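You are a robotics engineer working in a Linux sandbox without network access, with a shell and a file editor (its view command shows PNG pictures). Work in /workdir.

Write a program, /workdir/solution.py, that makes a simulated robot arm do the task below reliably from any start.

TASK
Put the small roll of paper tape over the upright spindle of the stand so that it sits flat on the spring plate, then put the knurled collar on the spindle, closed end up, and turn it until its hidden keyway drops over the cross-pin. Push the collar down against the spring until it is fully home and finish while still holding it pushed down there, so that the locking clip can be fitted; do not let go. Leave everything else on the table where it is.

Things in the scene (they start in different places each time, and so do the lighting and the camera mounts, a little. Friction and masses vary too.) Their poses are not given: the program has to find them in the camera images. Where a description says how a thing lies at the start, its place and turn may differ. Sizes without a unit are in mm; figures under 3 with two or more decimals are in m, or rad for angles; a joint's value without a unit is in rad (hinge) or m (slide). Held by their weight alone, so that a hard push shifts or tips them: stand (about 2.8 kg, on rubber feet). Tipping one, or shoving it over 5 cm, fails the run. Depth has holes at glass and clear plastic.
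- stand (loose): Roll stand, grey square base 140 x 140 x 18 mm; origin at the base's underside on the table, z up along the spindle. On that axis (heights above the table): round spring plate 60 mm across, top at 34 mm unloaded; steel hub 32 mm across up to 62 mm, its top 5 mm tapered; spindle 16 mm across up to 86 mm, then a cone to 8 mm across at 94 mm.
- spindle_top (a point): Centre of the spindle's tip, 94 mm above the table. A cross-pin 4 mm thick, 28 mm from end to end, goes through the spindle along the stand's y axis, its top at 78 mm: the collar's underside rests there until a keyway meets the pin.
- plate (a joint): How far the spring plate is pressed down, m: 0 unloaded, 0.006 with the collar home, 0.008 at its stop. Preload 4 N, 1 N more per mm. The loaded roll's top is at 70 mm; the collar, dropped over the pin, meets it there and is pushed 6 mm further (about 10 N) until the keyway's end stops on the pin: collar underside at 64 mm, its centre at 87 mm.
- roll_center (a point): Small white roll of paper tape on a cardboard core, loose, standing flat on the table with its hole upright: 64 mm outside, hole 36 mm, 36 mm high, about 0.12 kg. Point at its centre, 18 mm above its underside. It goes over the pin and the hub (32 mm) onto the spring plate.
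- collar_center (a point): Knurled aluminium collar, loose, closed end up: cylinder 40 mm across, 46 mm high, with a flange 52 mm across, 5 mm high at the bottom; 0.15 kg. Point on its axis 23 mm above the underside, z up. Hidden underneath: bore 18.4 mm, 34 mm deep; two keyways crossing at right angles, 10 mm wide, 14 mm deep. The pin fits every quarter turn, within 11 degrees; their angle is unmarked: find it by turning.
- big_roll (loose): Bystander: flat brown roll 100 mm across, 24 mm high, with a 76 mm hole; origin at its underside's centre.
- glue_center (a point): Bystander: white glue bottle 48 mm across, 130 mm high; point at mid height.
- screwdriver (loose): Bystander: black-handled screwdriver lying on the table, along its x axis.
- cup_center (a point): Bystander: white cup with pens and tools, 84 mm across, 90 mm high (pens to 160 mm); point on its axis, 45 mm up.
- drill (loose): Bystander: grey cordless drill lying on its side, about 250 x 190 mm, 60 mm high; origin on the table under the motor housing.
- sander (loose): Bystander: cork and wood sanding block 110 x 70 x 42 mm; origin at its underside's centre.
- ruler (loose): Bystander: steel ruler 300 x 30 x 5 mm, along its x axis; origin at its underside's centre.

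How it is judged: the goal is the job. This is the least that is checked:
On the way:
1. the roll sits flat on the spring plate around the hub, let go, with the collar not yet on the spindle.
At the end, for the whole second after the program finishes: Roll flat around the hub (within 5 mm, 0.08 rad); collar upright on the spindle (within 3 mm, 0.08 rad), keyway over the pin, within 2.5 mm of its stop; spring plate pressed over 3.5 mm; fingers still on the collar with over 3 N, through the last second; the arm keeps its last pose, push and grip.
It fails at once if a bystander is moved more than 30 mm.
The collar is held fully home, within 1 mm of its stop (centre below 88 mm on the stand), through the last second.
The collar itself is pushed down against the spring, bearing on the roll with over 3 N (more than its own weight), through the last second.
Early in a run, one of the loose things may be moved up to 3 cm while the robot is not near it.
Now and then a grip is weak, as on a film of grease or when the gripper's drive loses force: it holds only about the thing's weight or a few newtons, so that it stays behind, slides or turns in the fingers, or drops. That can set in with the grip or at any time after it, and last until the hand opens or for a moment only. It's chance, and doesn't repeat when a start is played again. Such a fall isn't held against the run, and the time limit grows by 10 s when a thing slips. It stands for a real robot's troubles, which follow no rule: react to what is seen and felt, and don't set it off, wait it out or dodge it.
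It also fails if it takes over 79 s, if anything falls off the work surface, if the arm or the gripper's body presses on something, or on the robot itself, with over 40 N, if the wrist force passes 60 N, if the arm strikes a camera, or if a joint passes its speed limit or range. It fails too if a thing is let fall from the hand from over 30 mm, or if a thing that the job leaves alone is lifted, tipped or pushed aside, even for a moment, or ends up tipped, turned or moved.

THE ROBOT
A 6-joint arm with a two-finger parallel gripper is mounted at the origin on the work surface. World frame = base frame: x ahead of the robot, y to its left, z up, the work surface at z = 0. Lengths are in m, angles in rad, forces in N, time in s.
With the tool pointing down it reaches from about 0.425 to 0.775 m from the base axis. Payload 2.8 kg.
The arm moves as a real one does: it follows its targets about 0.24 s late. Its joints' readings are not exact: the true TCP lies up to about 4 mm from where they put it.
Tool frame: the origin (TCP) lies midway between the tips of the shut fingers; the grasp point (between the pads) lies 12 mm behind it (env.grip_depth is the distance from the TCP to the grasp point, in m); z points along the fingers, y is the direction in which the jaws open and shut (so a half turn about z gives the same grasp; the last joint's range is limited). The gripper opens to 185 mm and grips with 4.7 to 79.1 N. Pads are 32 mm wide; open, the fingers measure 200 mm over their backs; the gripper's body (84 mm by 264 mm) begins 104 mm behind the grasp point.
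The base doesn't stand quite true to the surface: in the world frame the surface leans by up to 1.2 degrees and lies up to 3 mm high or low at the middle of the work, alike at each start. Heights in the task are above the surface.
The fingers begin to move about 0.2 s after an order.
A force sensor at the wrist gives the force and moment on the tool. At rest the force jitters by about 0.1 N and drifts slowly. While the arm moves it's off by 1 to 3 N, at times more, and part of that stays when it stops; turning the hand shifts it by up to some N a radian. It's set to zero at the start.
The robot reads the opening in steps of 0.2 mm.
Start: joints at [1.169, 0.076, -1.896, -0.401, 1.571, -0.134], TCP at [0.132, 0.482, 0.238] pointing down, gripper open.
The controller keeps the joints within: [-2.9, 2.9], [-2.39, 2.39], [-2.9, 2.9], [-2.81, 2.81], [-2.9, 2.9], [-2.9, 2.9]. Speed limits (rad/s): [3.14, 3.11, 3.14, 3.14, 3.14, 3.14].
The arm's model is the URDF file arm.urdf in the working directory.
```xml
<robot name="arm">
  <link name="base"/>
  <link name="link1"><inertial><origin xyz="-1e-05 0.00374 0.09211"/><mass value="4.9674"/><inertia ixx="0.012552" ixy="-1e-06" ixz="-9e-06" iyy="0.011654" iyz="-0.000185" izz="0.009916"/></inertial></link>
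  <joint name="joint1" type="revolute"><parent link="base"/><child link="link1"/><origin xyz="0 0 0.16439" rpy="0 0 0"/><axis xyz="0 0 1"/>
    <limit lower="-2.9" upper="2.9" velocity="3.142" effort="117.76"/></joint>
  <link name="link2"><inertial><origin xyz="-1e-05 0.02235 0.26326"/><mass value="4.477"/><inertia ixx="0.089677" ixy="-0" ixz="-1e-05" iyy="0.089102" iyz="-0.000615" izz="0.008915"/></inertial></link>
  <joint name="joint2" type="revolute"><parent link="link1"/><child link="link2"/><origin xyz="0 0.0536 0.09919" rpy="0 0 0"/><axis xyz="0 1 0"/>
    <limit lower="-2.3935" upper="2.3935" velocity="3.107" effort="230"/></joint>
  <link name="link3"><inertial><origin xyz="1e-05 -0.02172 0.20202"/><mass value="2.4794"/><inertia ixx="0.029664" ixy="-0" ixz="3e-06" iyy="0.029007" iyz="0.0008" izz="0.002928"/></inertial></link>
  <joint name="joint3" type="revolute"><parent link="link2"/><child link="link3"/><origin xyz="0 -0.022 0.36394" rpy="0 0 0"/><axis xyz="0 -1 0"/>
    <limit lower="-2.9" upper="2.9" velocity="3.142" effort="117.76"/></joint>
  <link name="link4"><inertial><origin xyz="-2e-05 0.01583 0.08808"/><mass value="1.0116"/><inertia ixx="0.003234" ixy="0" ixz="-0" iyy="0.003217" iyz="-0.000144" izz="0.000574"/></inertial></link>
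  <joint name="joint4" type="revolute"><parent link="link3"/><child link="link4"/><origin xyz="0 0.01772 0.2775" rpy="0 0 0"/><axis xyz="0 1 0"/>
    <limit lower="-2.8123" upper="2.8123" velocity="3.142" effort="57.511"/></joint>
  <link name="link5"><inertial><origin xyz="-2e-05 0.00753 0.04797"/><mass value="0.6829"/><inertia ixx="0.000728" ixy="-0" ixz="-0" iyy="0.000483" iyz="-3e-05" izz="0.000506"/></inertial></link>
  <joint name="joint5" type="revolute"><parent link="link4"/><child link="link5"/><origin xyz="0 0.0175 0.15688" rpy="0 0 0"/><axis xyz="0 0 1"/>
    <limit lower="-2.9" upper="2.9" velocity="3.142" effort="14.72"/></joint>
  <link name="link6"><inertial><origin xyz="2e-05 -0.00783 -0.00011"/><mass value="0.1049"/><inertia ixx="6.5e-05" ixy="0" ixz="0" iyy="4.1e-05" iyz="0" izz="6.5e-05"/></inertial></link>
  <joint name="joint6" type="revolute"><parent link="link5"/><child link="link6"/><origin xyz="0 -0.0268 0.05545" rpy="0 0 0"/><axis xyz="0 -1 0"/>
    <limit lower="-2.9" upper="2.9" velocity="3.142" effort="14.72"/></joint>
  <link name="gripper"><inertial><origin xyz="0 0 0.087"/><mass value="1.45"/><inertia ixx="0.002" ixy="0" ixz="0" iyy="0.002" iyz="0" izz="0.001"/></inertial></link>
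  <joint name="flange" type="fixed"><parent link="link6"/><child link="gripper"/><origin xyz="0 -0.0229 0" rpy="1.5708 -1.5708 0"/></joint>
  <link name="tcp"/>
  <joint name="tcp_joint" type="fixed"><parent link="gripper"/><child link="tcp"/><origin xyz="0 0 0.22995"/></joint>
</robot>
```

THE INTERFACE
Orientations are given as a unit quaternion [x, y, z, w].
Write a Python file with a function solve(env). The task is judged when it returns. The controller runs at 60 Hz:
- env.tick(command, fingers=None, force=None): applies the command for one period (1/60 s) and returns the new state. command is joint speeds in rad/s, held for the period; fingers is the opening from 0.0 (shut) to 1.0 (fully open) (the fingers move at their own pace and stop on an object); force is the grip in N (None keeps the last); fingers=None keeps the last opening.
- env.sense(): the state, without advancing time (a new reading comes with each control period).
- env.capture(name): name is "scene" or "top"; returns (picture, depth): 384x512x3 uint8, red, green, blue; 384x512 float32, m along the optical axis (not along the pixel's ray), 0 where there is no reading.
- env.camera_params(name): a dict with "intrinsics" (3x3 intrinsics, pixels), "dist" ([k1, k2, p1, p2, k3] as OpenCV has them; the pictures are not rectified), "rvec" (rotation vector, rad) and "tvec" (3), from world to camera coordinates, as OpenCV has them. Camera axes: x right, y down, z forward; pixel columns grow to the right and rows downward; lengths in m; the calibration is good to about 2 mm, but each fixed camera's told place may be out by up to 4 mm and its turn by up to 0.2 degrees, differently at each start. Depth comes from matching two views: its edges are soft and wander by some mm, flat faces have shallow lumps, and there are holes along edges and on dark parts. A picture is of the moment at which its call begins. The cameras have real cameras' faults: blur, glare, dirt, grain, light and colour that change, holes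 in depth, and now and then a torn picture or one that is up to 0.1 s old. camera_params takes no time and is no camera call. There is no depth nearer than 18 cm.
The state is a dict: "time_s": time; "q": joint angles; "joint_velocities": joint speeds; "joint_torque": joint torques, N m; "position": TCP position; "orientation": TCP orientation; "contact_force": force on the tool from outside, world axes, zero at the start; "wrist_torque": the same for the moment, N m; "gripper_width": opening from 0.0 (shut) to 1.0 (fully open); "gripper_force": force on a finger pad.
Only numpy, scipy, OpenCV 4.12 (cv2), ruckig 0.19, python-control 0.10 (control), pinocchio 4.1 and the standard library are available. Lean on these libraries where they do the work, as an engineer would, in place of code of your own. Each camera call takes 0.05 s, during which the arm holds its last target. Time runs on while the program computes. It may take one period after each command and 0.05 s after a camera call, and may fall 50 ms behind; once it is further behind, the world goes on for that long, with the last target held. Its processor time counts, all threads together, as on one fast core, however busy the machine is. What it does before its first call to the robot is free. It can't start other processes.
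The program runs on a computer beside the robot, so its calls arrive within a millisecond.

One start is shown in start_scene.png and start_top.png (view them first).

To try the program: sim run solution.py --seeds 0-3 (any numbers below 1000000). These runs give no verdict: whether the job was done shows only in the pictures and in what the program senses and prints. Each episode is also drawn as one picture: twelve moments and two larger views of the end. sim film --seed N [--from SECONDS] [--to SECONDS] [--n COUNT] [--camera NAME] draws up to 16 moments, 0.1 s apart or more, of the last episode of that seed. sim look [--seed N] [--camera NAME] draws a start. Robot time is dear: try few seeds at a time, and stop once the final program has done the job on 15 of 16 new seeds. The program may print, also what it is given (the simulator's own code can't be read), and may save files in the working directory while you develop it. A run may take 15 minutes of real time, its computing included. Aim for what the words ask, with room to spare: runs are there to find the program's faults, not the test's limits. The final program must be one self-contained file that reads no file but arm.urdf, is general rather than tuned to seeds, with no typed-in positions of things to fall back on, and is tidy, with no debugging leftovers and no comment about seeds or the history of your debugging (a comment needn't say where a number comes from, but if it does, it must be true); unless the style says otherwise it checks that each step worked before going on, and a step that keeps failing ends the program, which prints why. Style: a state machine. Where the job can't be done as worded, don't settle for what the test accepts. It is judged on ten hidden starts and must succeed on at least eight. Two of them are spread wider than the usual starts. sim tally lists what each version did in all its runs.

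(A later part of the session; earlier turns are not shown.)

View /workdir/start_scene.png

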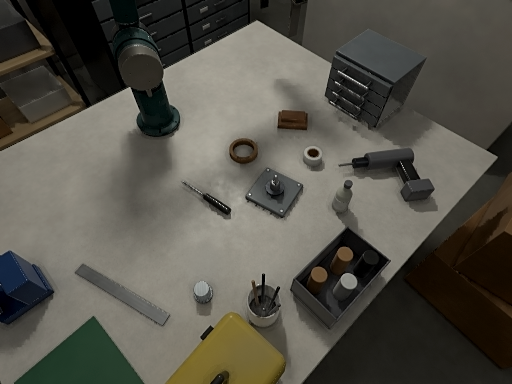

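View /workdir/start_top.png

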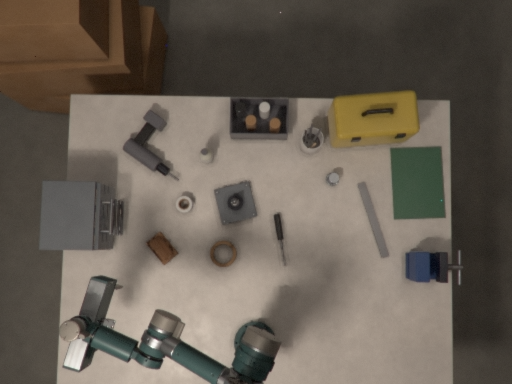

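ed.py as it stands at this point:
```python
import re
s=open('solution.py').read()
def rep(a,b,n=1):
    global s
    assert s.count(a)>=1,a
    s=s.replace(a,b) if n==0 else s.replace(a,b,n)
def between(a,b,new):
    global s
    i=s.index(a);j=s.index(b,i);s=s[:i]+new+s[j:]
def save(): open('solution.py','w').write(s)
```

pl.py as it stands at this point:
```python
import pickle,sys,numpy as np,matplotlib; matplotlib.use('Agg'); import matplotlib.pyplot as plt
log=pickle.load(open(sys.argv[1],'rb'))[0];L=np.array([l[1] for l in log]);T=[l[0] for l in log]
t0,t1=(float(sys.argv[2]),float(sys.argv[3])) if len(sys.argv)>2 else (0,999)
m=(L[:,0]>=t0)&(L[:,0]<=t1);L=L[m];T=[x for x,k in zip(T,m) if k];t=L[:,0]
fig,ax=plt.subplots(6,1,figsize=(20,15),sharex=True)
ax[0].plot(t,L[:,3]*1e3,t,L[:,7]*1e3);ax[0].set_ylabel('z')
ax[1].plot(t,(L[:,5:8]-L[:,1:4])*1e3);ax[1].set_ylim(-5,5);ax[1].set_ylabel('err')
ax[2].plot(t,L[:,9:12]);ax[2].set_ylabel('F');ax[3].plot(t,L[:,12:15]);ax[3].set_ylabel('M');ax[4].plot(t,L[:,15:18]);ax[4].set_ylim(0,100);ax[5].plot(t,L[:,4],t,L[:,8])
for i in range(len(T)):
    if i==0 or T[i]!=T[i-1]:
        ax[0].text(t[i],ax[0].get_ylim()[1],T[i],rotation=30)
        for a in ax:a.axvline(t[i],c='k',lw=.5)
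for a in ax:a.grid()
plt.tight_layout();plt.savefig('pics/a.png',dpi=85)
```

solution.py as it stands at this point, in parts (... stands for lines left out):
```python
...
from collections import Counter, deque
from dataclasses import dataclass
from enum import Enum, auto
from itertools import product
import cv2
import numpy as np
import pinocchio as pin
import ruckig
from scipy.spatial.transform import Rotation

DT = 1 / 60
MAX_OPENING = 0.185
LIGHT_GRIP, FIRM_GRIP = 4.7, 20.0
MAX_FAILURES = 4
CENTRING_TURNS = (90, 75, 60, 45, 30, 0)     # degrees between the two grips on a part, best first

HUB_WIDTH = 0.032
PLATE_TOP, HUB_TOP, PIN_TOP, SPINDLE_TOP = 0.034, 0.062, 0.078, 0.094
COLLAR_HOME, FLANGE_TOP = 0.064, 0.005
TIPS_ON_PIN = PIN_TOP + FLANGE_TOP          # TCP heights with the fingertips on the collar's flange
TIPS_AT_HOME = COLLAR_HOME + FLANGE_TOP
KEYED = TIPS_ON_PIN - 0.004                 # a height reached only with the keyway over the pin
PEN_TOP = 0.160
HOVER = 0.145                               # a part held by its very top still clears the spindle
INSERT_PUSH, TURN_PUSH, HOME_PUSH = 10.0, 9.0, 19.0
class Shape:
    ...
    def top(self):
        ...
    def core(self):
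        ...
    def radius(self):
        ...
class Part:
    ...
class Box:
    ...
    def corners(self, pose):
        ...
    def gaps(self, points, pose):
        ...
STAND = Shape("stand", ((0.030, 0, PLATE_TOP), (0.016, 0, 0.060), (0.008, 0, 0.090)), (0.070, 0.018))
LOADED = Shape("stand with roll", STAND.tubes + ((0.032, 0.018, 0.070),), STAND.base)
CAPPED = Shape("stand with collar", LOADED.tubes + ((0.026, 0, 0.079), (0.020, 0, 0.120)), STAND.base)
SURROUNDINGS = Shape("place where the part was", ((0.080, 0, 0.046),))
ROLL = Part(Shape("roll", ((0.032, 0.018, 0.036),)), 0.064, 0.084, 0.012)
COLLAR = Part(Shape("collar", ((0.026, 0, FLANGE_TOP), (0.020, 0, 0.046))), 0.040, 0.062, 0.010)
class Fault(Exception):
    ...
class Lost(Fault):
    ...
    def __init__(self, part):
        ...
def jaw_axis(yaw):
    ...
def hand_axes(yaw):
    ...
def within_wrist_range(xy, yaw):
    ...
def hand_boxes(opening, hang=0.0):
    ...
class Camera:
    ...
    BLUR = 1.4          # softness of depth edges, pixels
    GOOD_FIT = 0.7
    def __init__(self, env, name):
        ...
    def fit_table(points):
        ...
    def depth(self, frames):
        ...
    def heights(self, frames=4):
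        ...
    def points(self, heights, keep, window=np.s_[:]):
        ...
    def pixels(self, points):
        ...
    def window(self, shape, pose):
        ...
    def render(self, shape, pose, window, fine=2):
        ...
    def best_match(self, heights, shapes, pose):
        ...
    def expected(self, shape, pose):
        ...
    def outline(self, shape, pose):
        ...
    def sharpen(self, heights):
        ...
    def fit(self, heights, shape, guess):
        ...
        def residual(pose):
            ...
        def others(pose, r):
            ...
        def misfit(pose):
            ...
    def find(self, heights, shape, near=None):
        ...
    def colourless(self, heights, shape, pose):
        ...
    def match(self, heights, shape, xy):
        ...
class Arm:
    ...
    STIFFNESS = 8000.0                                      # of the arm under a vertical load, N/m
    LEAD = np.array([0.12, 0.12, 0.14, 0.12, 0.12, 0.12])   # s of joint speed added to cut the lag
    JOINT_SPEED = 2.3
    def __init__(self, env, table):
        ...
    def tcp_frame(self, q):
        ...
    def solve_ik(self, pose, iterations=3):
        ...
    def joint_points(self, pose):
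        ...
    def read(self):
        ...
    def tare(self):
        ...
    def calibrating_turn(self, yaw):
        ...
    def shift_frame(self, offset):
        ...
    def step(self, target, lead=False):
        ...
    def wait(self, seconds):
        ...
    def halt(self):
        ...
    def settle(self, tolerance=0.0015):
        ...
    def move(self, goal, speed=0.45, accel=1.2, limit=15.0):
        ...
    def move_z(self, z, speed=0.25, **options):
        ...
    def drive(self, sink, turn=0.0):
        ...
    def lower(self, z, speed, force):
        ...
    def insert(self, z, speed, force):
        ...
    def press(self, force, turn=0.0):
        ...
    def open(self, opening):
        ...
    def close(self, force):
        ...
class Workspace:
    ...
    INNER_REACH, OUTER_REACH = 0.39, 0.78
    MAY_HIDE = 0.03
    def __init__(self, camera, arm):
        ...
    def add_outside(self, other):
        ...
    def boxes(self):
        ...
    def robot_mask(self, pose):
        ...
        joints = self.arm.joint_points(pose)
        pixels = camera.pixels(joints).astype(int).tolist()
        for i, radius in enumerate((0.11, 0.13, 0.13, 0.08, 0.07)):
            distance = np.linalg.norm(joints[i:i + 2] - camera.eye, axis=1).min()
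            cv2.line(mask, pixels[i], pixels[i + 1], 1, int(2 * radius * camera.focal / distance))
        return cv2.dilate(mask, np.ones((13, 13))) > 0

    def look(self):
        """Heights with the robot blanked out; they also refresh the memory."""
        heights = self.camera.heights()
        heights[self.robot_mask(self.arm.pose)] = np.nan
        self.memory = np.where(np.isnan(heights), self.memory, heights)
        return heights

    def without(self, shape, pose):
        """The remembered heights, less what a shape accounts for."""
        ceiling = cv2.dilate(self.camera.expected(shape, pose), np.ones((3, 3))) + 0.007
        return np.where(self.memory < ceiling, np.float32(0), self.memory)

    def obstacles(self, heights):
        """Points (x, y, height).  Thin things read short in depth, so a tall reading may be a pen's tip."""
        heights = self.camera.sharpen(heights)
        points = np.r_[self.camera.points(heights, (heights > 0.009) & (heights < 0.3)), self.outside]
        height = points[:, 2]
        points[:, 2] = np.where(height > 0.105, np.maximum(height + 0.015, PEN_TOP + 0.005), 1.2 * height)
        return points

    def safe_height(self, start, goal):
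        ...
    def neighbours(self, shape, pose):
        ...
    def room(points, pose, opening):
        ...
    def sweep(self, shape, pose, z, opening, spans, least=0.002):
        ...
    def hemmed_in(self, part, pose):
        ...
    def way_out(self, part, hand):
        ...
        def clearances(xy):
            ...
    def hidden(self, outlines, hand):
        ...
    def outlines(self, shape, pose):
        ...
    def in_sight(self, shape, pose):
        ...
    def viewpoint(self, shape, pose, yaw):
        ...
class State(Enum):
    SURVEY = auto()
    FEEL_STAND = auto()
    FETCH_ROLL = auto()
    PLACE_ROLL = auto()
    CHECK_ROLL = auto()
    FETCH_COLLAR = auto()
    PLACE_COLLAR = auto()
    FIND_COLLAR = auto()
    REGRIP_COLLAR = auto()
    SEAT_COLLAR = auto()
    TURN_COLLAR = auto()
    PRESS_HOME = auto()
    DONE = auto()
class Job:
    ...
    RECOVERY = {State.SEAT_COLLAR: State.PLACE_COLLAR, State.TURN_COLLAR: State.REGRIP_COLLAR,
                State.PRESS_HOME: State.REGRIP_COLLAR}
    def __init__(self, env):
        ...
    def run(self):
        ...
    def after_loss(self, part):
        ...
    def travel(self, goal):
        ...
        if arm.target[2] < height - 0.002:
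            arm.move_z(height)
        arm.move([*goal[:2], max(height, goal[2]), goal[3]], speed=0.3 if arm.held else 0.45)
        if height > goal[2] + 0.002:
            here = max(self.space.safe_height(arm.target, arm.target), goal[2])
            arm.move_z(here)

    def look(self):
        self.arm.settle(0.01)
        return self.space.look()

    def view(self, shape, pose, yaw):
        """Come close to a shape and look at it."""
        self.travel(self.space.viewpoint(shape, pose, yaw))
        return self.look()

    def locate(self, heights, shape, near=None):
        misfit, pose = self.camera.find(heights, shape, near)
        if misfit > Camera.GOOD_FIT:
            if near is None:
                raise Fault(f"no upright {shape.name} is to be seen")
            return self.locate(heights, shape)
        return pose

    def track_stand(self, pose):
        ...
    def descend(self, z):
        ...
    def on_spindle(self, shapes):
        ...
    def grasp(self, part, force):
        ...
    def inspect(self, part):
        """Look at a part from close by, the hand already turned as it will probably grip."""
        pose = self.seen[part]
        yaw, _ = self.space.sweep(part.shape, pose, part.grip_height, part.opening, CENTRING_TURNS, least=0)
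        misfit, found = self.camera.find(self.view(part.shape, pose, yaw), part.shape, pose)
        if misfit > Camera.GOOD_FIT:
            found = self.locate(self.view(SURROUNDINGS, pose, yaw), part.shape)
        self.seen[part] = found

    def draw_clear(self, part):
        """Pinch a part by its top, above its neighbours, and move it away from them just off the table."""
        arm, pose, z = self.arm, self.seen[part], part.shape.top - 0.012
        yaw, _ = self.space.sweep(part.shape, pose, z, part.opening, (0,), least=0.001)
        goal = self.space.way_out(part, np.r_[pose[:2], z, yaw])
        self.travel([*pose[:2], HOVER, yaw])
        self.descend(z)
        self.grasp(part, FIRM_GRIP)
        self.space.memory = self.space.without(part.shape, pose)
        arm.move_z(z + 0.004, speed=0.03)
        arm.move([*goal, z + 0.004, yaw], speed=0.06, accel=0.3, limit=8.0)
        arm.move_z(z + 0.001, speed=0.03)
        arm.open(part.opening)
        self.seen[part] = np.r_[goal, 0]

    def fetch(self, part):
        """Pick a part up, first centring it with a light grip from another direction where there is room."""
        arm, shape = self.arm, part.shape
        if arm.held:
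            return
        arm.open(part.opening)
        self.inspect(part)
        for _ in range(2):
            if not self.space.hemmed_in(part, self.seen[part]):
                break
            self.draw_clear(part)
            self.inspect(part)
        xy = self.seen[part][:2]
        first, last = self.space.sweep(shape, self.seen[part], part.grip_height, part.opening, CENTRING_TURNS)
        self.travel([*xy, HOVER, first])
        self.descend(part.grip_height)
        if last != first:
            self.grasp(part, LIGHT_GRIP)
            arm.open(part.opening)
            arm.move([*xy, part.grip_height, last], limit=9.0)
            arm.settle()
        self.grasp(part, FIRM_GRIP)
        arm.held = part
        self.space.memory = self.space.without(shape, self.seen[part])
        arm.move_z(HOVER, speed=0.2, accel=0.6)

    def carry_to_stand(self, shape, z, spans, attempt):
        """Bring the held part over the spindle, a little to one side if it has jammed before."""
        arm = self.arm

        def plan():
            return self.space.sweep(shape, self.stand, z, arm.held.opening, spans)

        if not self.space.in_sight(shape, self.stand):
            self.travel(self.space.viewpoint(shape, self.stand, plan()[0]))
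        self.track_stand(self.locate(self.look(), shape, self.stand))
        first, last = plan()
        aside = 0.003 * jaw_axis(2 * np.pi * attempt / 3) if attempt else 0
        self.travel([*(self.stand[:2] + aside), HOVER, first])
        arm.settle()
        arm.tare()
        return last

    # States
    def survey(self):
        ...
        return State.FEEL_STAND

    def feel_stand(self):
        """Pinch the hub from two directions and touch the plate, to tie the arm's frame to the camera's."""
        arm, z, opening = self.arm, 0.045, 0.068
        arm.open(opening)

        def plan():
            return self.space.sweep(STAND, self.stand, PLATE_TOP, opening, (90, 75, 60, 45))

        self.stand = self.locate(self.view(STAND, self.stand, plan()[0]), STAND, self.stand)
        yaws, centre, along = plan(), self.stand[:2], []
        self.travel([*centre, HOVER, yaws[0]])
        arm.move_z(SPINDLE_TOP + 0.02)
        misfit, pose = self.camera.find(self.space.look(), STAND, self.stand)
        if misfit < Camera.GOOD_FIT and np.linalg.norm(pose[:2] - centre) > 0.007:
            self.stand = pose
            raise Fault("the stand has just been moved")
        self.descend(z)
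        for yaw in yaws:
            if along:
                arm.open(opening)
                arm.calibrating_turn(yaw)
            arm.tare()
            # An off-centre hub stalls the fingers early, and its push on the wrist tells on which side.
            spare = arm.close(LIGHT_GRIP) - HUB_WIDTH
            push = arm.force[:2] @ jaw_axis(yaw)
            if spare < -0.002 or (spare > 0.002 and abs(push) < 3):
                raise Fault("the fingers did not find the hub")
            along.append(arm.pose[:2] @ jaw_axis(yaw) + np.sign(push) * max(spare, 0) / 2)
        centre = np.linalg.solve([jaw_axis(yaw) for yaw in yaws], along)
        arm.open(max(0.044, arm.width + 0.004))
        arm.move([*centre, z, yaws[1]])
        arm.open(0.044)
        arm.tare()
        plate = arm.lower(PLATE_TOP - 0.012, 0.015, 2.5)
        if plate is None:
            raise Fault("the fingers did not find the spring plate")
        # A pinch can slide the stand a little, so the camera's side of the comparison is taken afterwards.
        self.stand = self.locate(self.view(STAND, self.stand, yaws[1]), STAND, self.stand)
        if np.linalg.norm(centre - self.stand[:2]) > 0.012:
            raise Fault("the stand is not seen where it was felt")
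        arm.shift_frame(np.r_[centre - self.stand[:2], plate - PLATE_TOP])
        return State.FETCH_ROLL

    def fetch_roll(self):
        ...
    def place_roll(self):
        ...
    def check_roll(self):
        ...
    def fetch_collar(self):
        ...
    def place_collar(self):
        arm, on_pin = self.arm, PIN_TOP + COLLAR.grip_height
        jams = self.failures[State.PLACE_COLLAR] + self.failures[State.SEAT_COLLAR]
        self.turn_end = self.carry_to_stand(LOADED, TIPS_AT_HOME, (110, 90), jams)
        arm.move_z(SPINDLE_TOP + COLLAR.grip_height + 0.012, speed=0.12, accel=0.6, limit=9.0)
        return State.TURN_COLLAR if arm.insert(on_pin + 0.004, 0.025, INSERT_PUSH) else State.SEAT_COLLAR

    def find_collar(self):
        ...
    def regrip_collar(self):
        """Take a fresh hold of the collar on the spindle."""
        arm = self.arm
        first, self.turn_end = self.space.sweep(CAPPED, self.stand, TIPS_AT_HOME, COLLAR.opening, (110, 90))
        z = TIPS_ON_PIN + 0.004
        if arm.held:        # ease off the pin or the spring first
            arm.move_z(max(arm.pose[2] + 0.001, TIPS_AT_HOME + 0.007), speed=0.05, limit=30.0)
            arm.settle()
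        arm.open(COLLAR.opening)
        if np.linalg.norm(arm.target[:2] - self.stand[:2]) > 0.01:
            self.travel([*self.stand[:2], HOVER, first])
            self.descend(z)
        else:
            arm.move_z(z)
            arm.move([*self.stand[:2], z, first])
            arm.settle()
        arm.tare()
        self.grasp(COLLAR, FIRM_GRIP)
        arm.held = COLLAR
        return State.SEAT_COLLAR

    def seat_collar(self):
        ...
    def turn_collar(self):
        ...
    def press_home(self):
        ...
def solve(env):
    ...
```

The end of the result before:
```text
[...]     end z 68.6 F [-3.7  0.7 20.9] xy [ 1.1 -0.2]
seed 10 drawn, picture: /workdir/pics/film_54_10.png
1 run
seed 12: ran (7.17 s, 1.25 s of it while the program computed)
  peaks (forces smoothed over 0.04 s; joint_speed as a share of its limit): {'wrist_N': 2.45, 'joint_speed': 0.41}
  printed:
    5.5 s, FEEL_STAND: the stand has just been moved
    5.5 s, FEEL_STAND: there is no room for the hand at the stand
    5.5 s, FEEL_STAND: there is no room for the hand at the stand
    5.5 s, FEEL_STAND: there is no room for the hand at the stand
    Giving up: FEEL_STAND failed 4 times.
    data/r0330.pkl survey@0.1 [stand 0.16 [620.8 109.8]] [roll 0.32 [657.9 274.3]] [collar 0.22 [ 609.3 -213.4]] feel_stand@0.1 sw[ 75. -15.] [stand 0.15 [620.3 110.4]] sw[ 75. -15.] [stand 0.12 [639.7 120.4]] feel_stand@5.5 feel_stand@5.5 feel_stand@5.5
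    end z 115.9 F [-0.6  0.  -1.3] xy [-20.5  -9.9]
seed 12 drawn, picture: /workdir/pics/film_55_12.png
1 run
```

```bash
cd /workdir; cat > e12.py <<'E'
from ed import *
rep('''    def obstacles(self''','''    def forget(self, shape, pose):
        self.memory = self.without(shape, pose)

    def obstacles(self''')
rep("self.space.memory = self.space.without(part.shape, pose)","self.space.forget(part.shape, pose)")
rep("self.space.memory = self.space.without(shape, self.seen[part])","self.space.forget(shape, self.seen[part])")
between("    def look(self):\n        self.arm.settle","    def locate(",'''    def look_again(self, shape, pose):
        """Take a new look at a shape; its old image must not linger as an obstacle if it has moved."""
        self.arm.settle(0.01)
        self.space.forget(shape, pose)
        return self.space.look()

    def view(self, shape, pose, yaw):
        """Come close to a shape and look at it."""
        self.travel(self.space.viewpoint(shape, pose, yaw))
        return self.look_again(shape, pose)

''')
rep('''            found = self.locate(self.view(SURROUNDINGS, pose, yaw), part.shape)
''','''            self.travel(self.space.viewpoint(SURROUNDINGS, pose, yaw))
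            found = self.locate(self.look_again(part.shape, pose), part.shape)
''')
between("\n        def plan():\n            return self.space.sweep(shape, self.stand","        aside =",'''        if not self.space.in_sight(shape, self.stand):
            yaw, _ = self.space.sweep(shape, self.stand, z, arm.held.opening, spans, least=0)
            self.travel(self.space.viewpoint(shape, self.stand, yaw))
        self.track_stand(self.locate(self.look_again(shape, self.stand), shape, self.stand))
        first, last = self.space.sweep(shape, self.stand, z, arm.held.opening, spans)
''')
between("\n        def plan():\n            return self.space.sweep(STAND","        self.travel([*centre",'''        yaw, _ = self.space.sweep(STAND, self.stand, PLATE_TOP, opening, PINCH_TURNS, least=0)
        self.stand = self.locate(self.view(STAND, self.stand, yaw), STAND, self.stand)
        yaws = self.space.sweep(STAND, self.stand, PLATE_TOP, opening, PINCH_TURNS)
        centre, along = self.stand[:2], []
''')
rep("self.camera.find(self.space.look(), STAND, self.stand)","self.camera.find(self.look_again(STAND, self.stand), STAND, self.stand)")
rep("CENTRING_TURNS = (90, 75, 60, 45, 30, 0)     # degrees between the two grips on a part, best first\n",
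"""
# Turns of the hand in degrees, best first: between two pinches of the hub, between two grips on a part,
# and in search of the keyway.
PINCH_TURNS, CENTRING_TURNS, KEY_TURNS = (90, 75, 60, 45, 30), (90, 75, 60, 45, 30, 0), (110, 90, 70)
""")
rep("(110, 90), jams","KEY_TURNS, jams");rep("COLLAR.opening, (110, 90))","COLLAR.opening, KEY_TURNS)")
rep("self.stand, z, arm.held.opening, spans","self.stand, z, arm.held.opening, spans")
save()
E
python e12.py
mk(){ cat solution.py dbg_tail.py > $1; echo "INJ=$2" >> $1; cat inj_tail.py >> $1; }
mk inj2.py "[('place_roll',lambda t,r:t>.5,.0655,.06),('place_collar',lambda t,r:t>.5,.0415,.06),('turn_collar',lambda t,r:t>0,.056,4.5)]"
sim run inj2.py --seeds 12; sed -n '/^class Job/,$p' solution.py
```

```text
seed 12: ran (50.21 s, 1.61 s of it while the program computed)
  peaks (forces smoothed over 0.04 s; joint_speed as a share of its limit): {'wrist_N': 20.0, 'joint_speed': 0.7}
  printed:
    5.5 s, FEEL_STAND: the stand has just been moved
    inject at 24.1 [0.656 0.266 0.146]
    inject at 39.1 [ 0.609 -0.214  0.148]
    Collar held home with 21 N at 48.9 s.
    data/r0330.pkl survey@0.1 [stand 0.16 [620.8 109.8]] [roll 0.32 [657.9 274.3]] [collar 0.22 [ 609.3 -213.4]] feel_stand@0.1 sw[ 75. -15.] [stand 0.15 [620.9 110.1]] sw[ 75. -15.] [stand 0.14 [639.8 119.6]] feel_stand@5.5 sw[ 76. -14.] [stand 0.19 [640.8 119.7]] sw[ 76. -14.] [stand 0.16 [640.3 119.9]] bias(-0.7+1.2j) [stand 0.16 [640.1 119.8]] shift[-1.4 -2.3  2.9] fetch_roll@15.7 sw[-17. -77.] [roll 0.26 [658.5 274.8]] sw[-17. -77.] place_roll@23.6 [stand 0.21 [641.2 119. ]] sw[-94. -94.] check_roll@28.6 [stand 0.64 [640.5 118.8]] [stand with roll 0.23 [641.  118.4]] bm[ 2.7 14.2  2.7] fetch_collar@30.1 sw[-19.  26.] [collar 0.24 [ 609.8 -214.5]] sw[-19.  26.] place_collar@38.6 [stand with roll 0.23 [641.2 118.6]] sw[ 26. -84.] seat_collar@45.4 turn_collar@46.8 press_home@46.8
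    end z 68.7 F [-3.1 -1.  20.8] xy [1.6 0.8]
seed 12 drawn, picture: /workdir/pics/film_56_12.png
1 run
class Job:
    """The state machine: each state is a method that checks its own result and returns the next state."""

    # Where to go on after a fault; a state not listed is tried again.
    RECOVERY = {State.SEAT_COLLAR: State.PLACE_COLLAR, State.TURN_COLLAR: State.REGRIP_COLLAR,
                State.PRESS_HOME: State.REGRIP_COLLAR}

    def __init__(self, env):
        self.camera = Camera(env, "scene")
        self.arm = Arm(env, self.camera.table)
        self.space = Workspace(self.camera, self.arm)
        self.space.add_outside(Camera(env, "top"))
        self.seen = {}              # last known (x, y, yaw) of the roll and the collar
        self.stand = None           # (x, y, yaw) of the stand
        self.turn_end = None        # yaw up to which the collar may be turned
        self.failures = Counter()

    def run(self):
        state = State.SURVEY
        while state is not State.DONE:
            try:
                state = getattr(self, state.name.lower())()
            except Fault as fault:
                self.failures[state] += 1
                print(f"{self.arm.state['time_s']:.1f} s, {state.name}: {fault}")
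                if self.failures[state] >= MAX_FAILURES:
                    print(f"Giving up: {state.name} failed {MAX_FAILURES} times.")
                    return
                state = self.after_loss(fault.part) if isinstance(fault, Lost) else self.RECOVERY.get(state, state)
        print(f"Collar held home with {self.arm.force[2]:.0f} N at {self.arm.state['time_s']:.1f} s.")

    def after_loss(self, part):
        """A part that slipped lies about below the hand; over the stand, it may have landed on the spindle."""
        self.seen[part] = np.r_[self.arm.pose[:2], 0]
        if np.linalg.norm(self.arm.pose[:2] - self.stand[:2]) < 0.1:
            return State.CHECK_ROLL if part is ROLL else State.FIND_COLLAR
        return State.FETCH_ROLL if part is ROLL else State.FETCH_COLLAR

    # Shared actions

    def travel(self, goal):
        """Go up, across and down to a pose, clear of everything in between."""
        arm = self.arm
        goal = np.r_[goal[:3], within_wrist_range(goal[:2], goal[3])]
        height = self.space.safe_height(arm.target, goal)
        if arm.target[2] < height - 0.002:
            arm.move_z(height)
        arm.move([*goal[:2], max(height, goal[2]), goal[3]], speed=0.3 if arm.held else 0.45)
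        if height > goal[2] + 0.002:
            here = max(self.space.safe_height(arm.target, arm.target), goal[2])
            arm.move_z(here)

    def look_again(self, shape, pose):
        """Take a new look at a shape; its old image must not linger as an obstacle if it has moved."""
        self.arm.settle(0.01)
        self.space.forget(shape, pose)
        return self.space.look()

    def view(self, shape, pose, yaw):
        """Come close to a shape and look at it."""
        self.travel(self.space.viewpoint(shape, pose, yaw))
        return self.look_again(shape, pose)

    def locate(self, heights, shape, near=None):
        misfit, pose = self.camera.find(heights, shape, near)
        if misfit > Camera.GOOD_FIT:
            if near is None:
                raise Fault(f"no upright {shape.name} is to be seen")
            return self.locate(heights, shape)
        return pose

    def track_stand(self, pose):
        """Follow the camera where it shows that the stand has moved, but not within its own scatter."""
        trust = np.clip((np.linalg.norm((pose - self.stand)[:2]) - 0.0015) / 0.004, 0, 1)
        self.stand = np.r_[self.stand[:2] + trust * (pose - self.stand)[:2], pose[2]]

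    def descend(self, z):
        """Bring the open fingers down around something."""
        self.arm.settle(0.004)
        self.arm.move_z(z, speed=0.12, accel=0.6, limit=8.0)
        self.arm.settle(0.002)

    def on_spindle(self, shapes):
        """Which of the shapes the stand now has."""
        heights = self.view(shapes[-1], self.stand, self.arm.target[3])
        misfit, pose = min((self.camera.find(heights, shape, self.stand) for shape in shapes), key=lambda fit: fit[0])
        if misfit > Camera.GOOD_FIT:
            raise Fault("the stand is not to be seen where it was")
        self.track_stand(pose)
        shape, error = self.camera.best_match(heights, shapes, pose)
        if error > 0.007:
            raise Fault("something lies askew on the stand")
        return shape

    def grasp(self, part, force):
        width = self.arm.close(force)
        if abs(width - part.width) > 0.003:
            raise Fault(f"the fingers shut to {width * 1000:.0f} mm on the {part.shape.name}")

    def inspect(self, part):
        """Look at a part from close by, the hand already turned as it will probably grip."""
        pose = self.seen[part]
        yaw, _ = self.space.sweep(part.shape, pose, part.grip_height, part.opening, CENTRING_TURNS, least=0)
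        misfit, found = self.camera.find(self.view(part.shape, pose, yaw), part.shape, pose)
        if misfit > Camera.GOOD_FIT:
            self.travel(self.space.viewpoint(SURROUNDINGS, pose, yaw))
            found = self.locate(self.look_again(part.shape, pose), part.shape)
        self.seen[part] = found

    def draw_clear(self, part):
        """Pinch a part by its top, above its neighbours, and move it away from them just off the table."""
        arm, pose, z = self.arm, self.seen[part], part.shape.top - 0.012
        yaw, _ = self.space.sweep(part.shape, pose, z, part.opening, (0,), least=0.001)
        goal = self.space.way_out(part, np.r_[pose[:2], z, yaw])
        self.travel([*pose[:2], HOVER, yaw])
        self.descend(z)
        self.grasp(part, FIRM_GRIP)
        self.space.forget(part.shape, pose)
        arm.move_z(z + 0.004, speed=0.03)
        arm.move([*goal, z + 0.004, yaw], speed=0.06, accel=0.3, limit=8.0)
        arm.move_z(z + 0.001, speed=0.03)
        arm.open(part.opening)
        self.seen[part] = np.r_[goal, 0]

    def fetch(self, part):
        """Pick a part up, first centring it with a light grip from another direction where there is room."""
        arm, shape = self.arm, part.shape
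        if arm.held:
            return
        arm.open(part.opening)
        self.inspect(part)
        for _ in range(2):
            if not self.space.hemmed_in(part, self.seen[part]):
                break
            self.draw_clear(part)
            self.inspect(part)
        xy = self.seen[part][:2]
        first, last = self.space.sweep(shape, self.seen[part], part.grip_height, part.opening, CENTRING_TURNS)
        self.travel([*xy, HOVER, first])
        self.descend(part.grip_height)
        if last != first:
            self.grasp(part, LIGHT_GRIP)
            arm.open(part.opening)
            arm.move([*xy, part.grip_height, last], limit=9.0)
            arm.settle()
        self.grasp(part, FIRM_GRIP)
        arm.held = part
        self.space.forget(shape, self.seen[part])
        arm.move_z(HOVER, speed=0.2, accel=0.6)

    def carry_to_stand(self, shape, z, spans, attempt):
        """Bring the held part over the spindle, a little to one side if it has jammed before."""
        arm = self.arm
        if not self.space.in_sight(shape, self.stand):
            yaw, _ = self.space.sweep(shape, self.stand, z, arm.held.opening, spans, least=0)
            self.travel(self.space.viewpoint(shape, self.stand, yaw))
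        self.track_stand(self.locate(self.look_again(shape, self.stand), shape, self.stand))
        first, last = self.space.sweep(shape, self.stand, z, arm.held.opening, spans)
        aside = 0.003 * jaw_axis(2 * np.pi * attempt / 3) if attempt else 0
        self.travel([*(self.stand[:2] + aside), HOVER, first])
        arm.settle()
        arm.tare()
        return last

    # States

    def survey(self):
        heights = self.space.look()
        self.stand = self.locate(heights, STAND)
        self.seen = {part: self.locate(heights, part.shape) for part in (ROLL, COLLAR)}
        return State.FEEL_STAND

    def feel_stand(self):
        """Pinch the hub from two directions and touch the plate, to tie the arm's frame to the camera's."""
        arm, z, opening = self.arm, 0.045, 0.068
        arm.open(opening)
        yaw, _ = self.space.sweep(STAND, self.stand, PLATE_TOP, opening, PINCH_TURNS, least=0)
        self.stand = self.locate(self.view(STAND, self.stand, yaw), STAND, self.stand)
        yaws = self.space.sweep(STAND, self.stand, PLATE_TOP, opening, PINCH_TURNS)
        centre, along = self.stand[:2], []
        self.travel([*centre, HOVER, yaws[0]])
        arm.move_z(SPINDLE_TOP + 0.02)
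        misfit, pose = self.camera.find(self.look_again(STAND, self.stand), STAND, self.stand)
        if misfit < Camera.GOOD_FIT and np.linalg.norm(pose[:2] - centre) > 0.007:
            self.stand = pose
            raise Fault("the stand has just been moved")
        self.descend(z)
        for yaw in yaws:
            if along:
                arm.open(opening)
                arm.calibrating_turn(yaw)
            arm.tare()
            # An off-centre hub stalls the fingers early, and its push on the wrist tells on which side.
            spare = arm.close(LIGHT_GRIP) - HUB_WIDTH
            push = arm.force[:2] @ jaw_axis(yaw)
            if spare < -0.002 or (spare > 0.002 and abs(push) < 3):
                raise Fault("the fingers did not find the hub")
            along.append(arm.pose[:2] @ jaw_axis(yaw) + np.sign(push) * max(spare, 0) / 2)
        centre = np.linalg.solve([jaw_axis(yaw) for yaw in yaws], along)
        arm.open(max(0.044, arm.width + 0.004))
        arm.move([*centre, z, yaws[1]])
        arm.open(0.044)
        arm.tare()
        plate = arm.lower(PLATE_TOP - 0.012, 0.015, 2.5)
        if plate is None:
            raise Fault("the fingers did not find the spring plate")
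        # A pinch can slide the stand a little, so the camera's side of the comparison is taken afterwards.
        self.stand = self.locate(self.view(STAND, self.stand, yaws[1]), STAND, self.stand)
        if np.linalg.norm(centre - self.stand[:2]) > 0.012:
            raise Fault("the stand is not seen where it was felt")
        arm.shift_frame(np.r_[centre - self.stand[:2], plate - PLATE_TOP])
        return State.FETCH_ROLL

    def fetch_roll(self):
        self.fetch(ROLL)
        return State.PLACE_ROLL

    def place_roll(self):
        arm, seated = self.arm, PLATE_TOP + ROLL.grip_height
        self.carry_to_stand(STAND, seated, (0,), self.failures[State.PLACE_ROLL])
        arm.move_z(SPINDLE_TOP + ROLL.grip_height + 0.01, speed=0.12, accel=0.6, limit=9.0)
        if arm.insert(seated + 0.006, 0.030, INSERT_PUSH):
            arm.insert(seated, 0.015, INSERT_PUSH)
        # A roll that has slid in the fingers meets the plate early, but not as early as it would the hub.
        if arm.pose[2] > HUB_TOP + ROLL.grip_height - 0.007:
            raise Fault("the roll caught on the pin or the hub")
        arm.open(ROLL.opening)
        return State.CHECK_ROLL

    def check_roll(self):
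        return State.FETCH_COLLAR if self.on_spindle((STAND, LOADED)) is LOADED else State.FETCH_ROLL

    def fetch_collar(self):
        self.fetch(COLLAR)
        return State.PLACE_COLLAR

    def place_collar(self):
        arm, on_pin = self.arm, PIN_TOP + COLLAR.grip_height
        jams = self.failures[State.PLACE_COLLAR] + self.failures[State.SEAT_COLLAR]
        self.turn_end = self.carry_to_stand(LOADED, TIPS_AT_HOME, KEY_TURNS, jams)
        arm.move_z(SPINDLE_TOP + COLLAR.grip_height + 0.012, speed=0.12, accel=0.6, limit=9.0)
        return State.TURN_COLLAR if arm.insert(on_pin + 0.004, 0.025, INSERT_PUSH) else State.SEAT_COLLAR

    def find_collar(self):
        """After a slip, the collar is either on the spindle or on the table."""
        return State.REGRIP_COLLAR if self.on_spindle((LOADED, CAPPED)) is CAPPED else State.FETCH_COLLAR

    def regrip_collar(self):
        """Take a fresh hold of the collar on the spindle."""
        arm = self.arm
        first, self.turn_end = self.space.sweep(CAPPED, self.stand, TIPS_AT_HOME, COLLAR.opening, KEY_TURNS)
        z = TIPS_ON_PIN + 0.004
        if arm.held:        # ease off the pin or the spring first
            arm.move_z(max(arm.pose[2] + 0.001, TIPS_AT_HOME + 0.007), speed=0.05, limit=30.0)
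            arm.settle()
        arm.open(COLLAR.opening)
        if np.linalg.norm(arm.target[:2] - self.stand[:2]) > 0.01:
            self.travel([*self.stand[:2], HOVER, first])
            self.descend(z)
        else:
            arm.move_z(z)
            arm.move([*self.stand[:2], z, first])
            arm.settle()
        arm.tare()
        self.grasp(COLLAR, FIRM_GRIP)
        arm.held = COLLAR
        return State.SEAT_COLLAR

    def seat_collar(self):
        """Slide a light grip down the collar until the fingertips bear on its flange."""
        arm = self.arm
        arm.grip = LIGHT_GRIP
        arm.lower(KEYED, 0.012, 15.0)
        arm.grip = FIRM_GRIP
        if arm.pose[2] > TIPS_ON_PIN + 0.008:
            raise Fault("the collar caught on the spindle's tip")
        return State.TURN_COLLAR

    def turn_collar(self):
        """Turn while the pin bears the push; sink when it does not, until the keyway is over the pin."""
        arm = self.arm
        direction = np.sign(self.turn_end - arm.target[3])
        keyed = KEYED
        for _ in range(round(8.0 / DT)):
            if arm.pose[2] < keyed:
                return State.PRESS_HOME
            if direction * (self.turn_end - arm.pose[3]) < 0:
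                break
            on_pin = arm.force[2] > 0.6 * TURN_PUSH
            if on_pin:
                keyed = max(keyed, arm.pose[2] - 0.004)
            arm.press(TURN_PUSH, 0.6 * direction * (on_pin and abs(arm.moment[2]) < 0.35))
        raise Fault("the keyway did not drop over the pin")

    def press_home(self):
        """Push through the spring onto the stop, and make sure that height, push and grip stay put.

        The grip is light at first, so that the fingertips slide onto the flange: the push then does not
        depend on friction, and the TCP's height is the collar's.
        """
        arm = self.arm
        arm.grip = LIGHT_GRIP
        arm.lower(TIPS_AT_HOME + 0.001, 0.008, HOME_PUSH)
        heights = deque(maxlen=round(0.8 / DT))
        for _ in range(round(4.0 / DT)):
            arm.press(HOME_PUSH)
            pushing = arm.force[2] > HOME_PUSH - 2
            if pushing:
                arm.grip = FIRM_GRIP
            if pushing and arm.state["gripper_force"] > 0.75 * FIRM_GRIP:
                heights.append(arm.pose[2])
            else:
                heights.clear()
            if len(heights) == heights.maxlen and np.ptp(heights) < 0.0003:
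                short = arm.pose[2] - TIPS_AT_HOME
                if not -0.0018 < short < 0.0007:
                    raise Fault(f"the collar stopped {short * 1000:+.1f} mm from home")
                return State.DONE
        raise Fault("the push on the collar did not settle")


def solve(env):
    Job(env).run()
```

```bash
cd /workdir; cat > e13.py <<'E'
from ed import *
rep('''        arm.move_z(SPINDLE_TOP + COLLAR.grip_height + 0.012, speed=0.12, accel=0.6, limit=9.0)
''','''        if not jams:        # otherwise the collar may hang low in the fingers: feel the whole way down
            arm.move_z(SPINDLE_TOP + COLLAR.grip_height + 0.012, speed=0.12, accel=0.6, limit=9.0)
''')
save()
E
python e13.py
python - <<'E'
import pickle,numpy as np,matplotlib; matplotlib.use('Agg'); import matplotlib.pyplot as plt
fig,ax=plt.subplots(2,3,figsize=(22,12))
for a,(s,n) in zip(ax.flat,((11,'7692'),(39,'6424'),(21,'9797'),(14,'1790'),(32,'8680'),(53,'3980'))):
    L=pickle.load(open(f'data/r{n}.pkl','rb'))[1];h0=L[0][1].astype(float);h=h0*np.nan
    for t,x in L[-2:]:h=np.where(np.isnan(x),h,x)
    a.imshow(np.clip(h0,0,.1),cmap='gray_r',vmax=.3);d=h-h0;a.imshow(np.where(abs(d)>.008,d,np.nan),cmap='bwr',vmin=-.02,vmax=.02,interpolation='none');a.imshow(np.where(np.isnan(h),1,np.nan),cmap='summer',alpha=.25);a.set_xlim(130,450);a.set_ylim(340,80);a.set_title(s)
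plt.tight_layout();plt.savefig('pics/b.png',dpi=85)
E
cat solution.py dbg_tail.py > inj3.py; cat >> inj3.py <<'E'
_tc=Job.turn_collar;_ph=Job.press_home;_n=[0,0]
def _t(s):
    _n[0]+=1
    if _n[0]==1:s.turn_end=s.arm.target[3]+.1*np.sign(s.turn_end-s.arm.target[3])
    return _tc(s)
def _p(s):
    _n[1]+=1;r=_ph(s)
    if _n[1]==1:raise Fault('forced')
    return r
Job.turn_collar=_t;Job.press_home=_p
E
sim run inj3.py --seeds 6; python pl.py data/r0403.pkl 40 70
```

View /workdir/pics/a.png

View /workdir/pics/b.png

```text
seed 6: ran (56.58 s, 1.24 s of it while the program computed)
  peaks (forces smoothed over 0.04 s; joint_speed as a share of its limit): {'wrist_N': 23.76, 'joint_speed': 0.51}
  printed:
    42.4 s, TURN_COLLAR: the keyway did not drop over the pin
    48.5 s, PRESS_HOME: forced
    Collar held home with 17 N at 55.3 s.
    data/r0403.pkl survey@0.1 [stand 0.24 [516.2  63.7]] [roll 0.34 [ 556.3 -400.8]] [collar 0.20 [607.9 376. ]] feel_stand@0.1 sw[ 77. -13.] [stand 0.23 [516.7  63.5]] sw[ 77. -13.] [stand 0.12 [514.9  63.6]] bias(4.4-0.6j) [stand 0.22 [516.   63.4]] shift[-0.8 -2.7 -2.3] fetch_roll@12.9 sw[ -11. -101.] [roll 0.33 [ 540.  -409.5]] sw[ -12. -102.] place_roll@21.4 [stand 0.22 [515.7  63.6]] sw[-103. -103.] check_roll@27.6 [stand 0.67 [514.1  62.9]] [stand with roll 0.22 [515.3  63.3]] bm[ 2.6 14.4  2.6] fetch_collar@29.0 sw[-103.  -13.] [collar 0.24 [607.2 375.2]] sw[-103.  -13.] place_collar@36.7 [stand with roll 0.23 [515.2  63.2]] sw[ -13. -123.] turn_collar@40.9 regrip_collar@42.4 sw[ -23. -133.] seat_collar@44.0 turn_collar@44.7 press_home@46.2 regrip_collar@48.5 sw[-53.  57.] seat_collar@51.5 turn_collar@52.3 press_home@52.3
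    end z 68.9 F [-2.1 -0.6 17.3] xy [ 1.2 -0.9]
seed 6 drawn, picture: /workdir/pics/film_57_6.png
1 run
```

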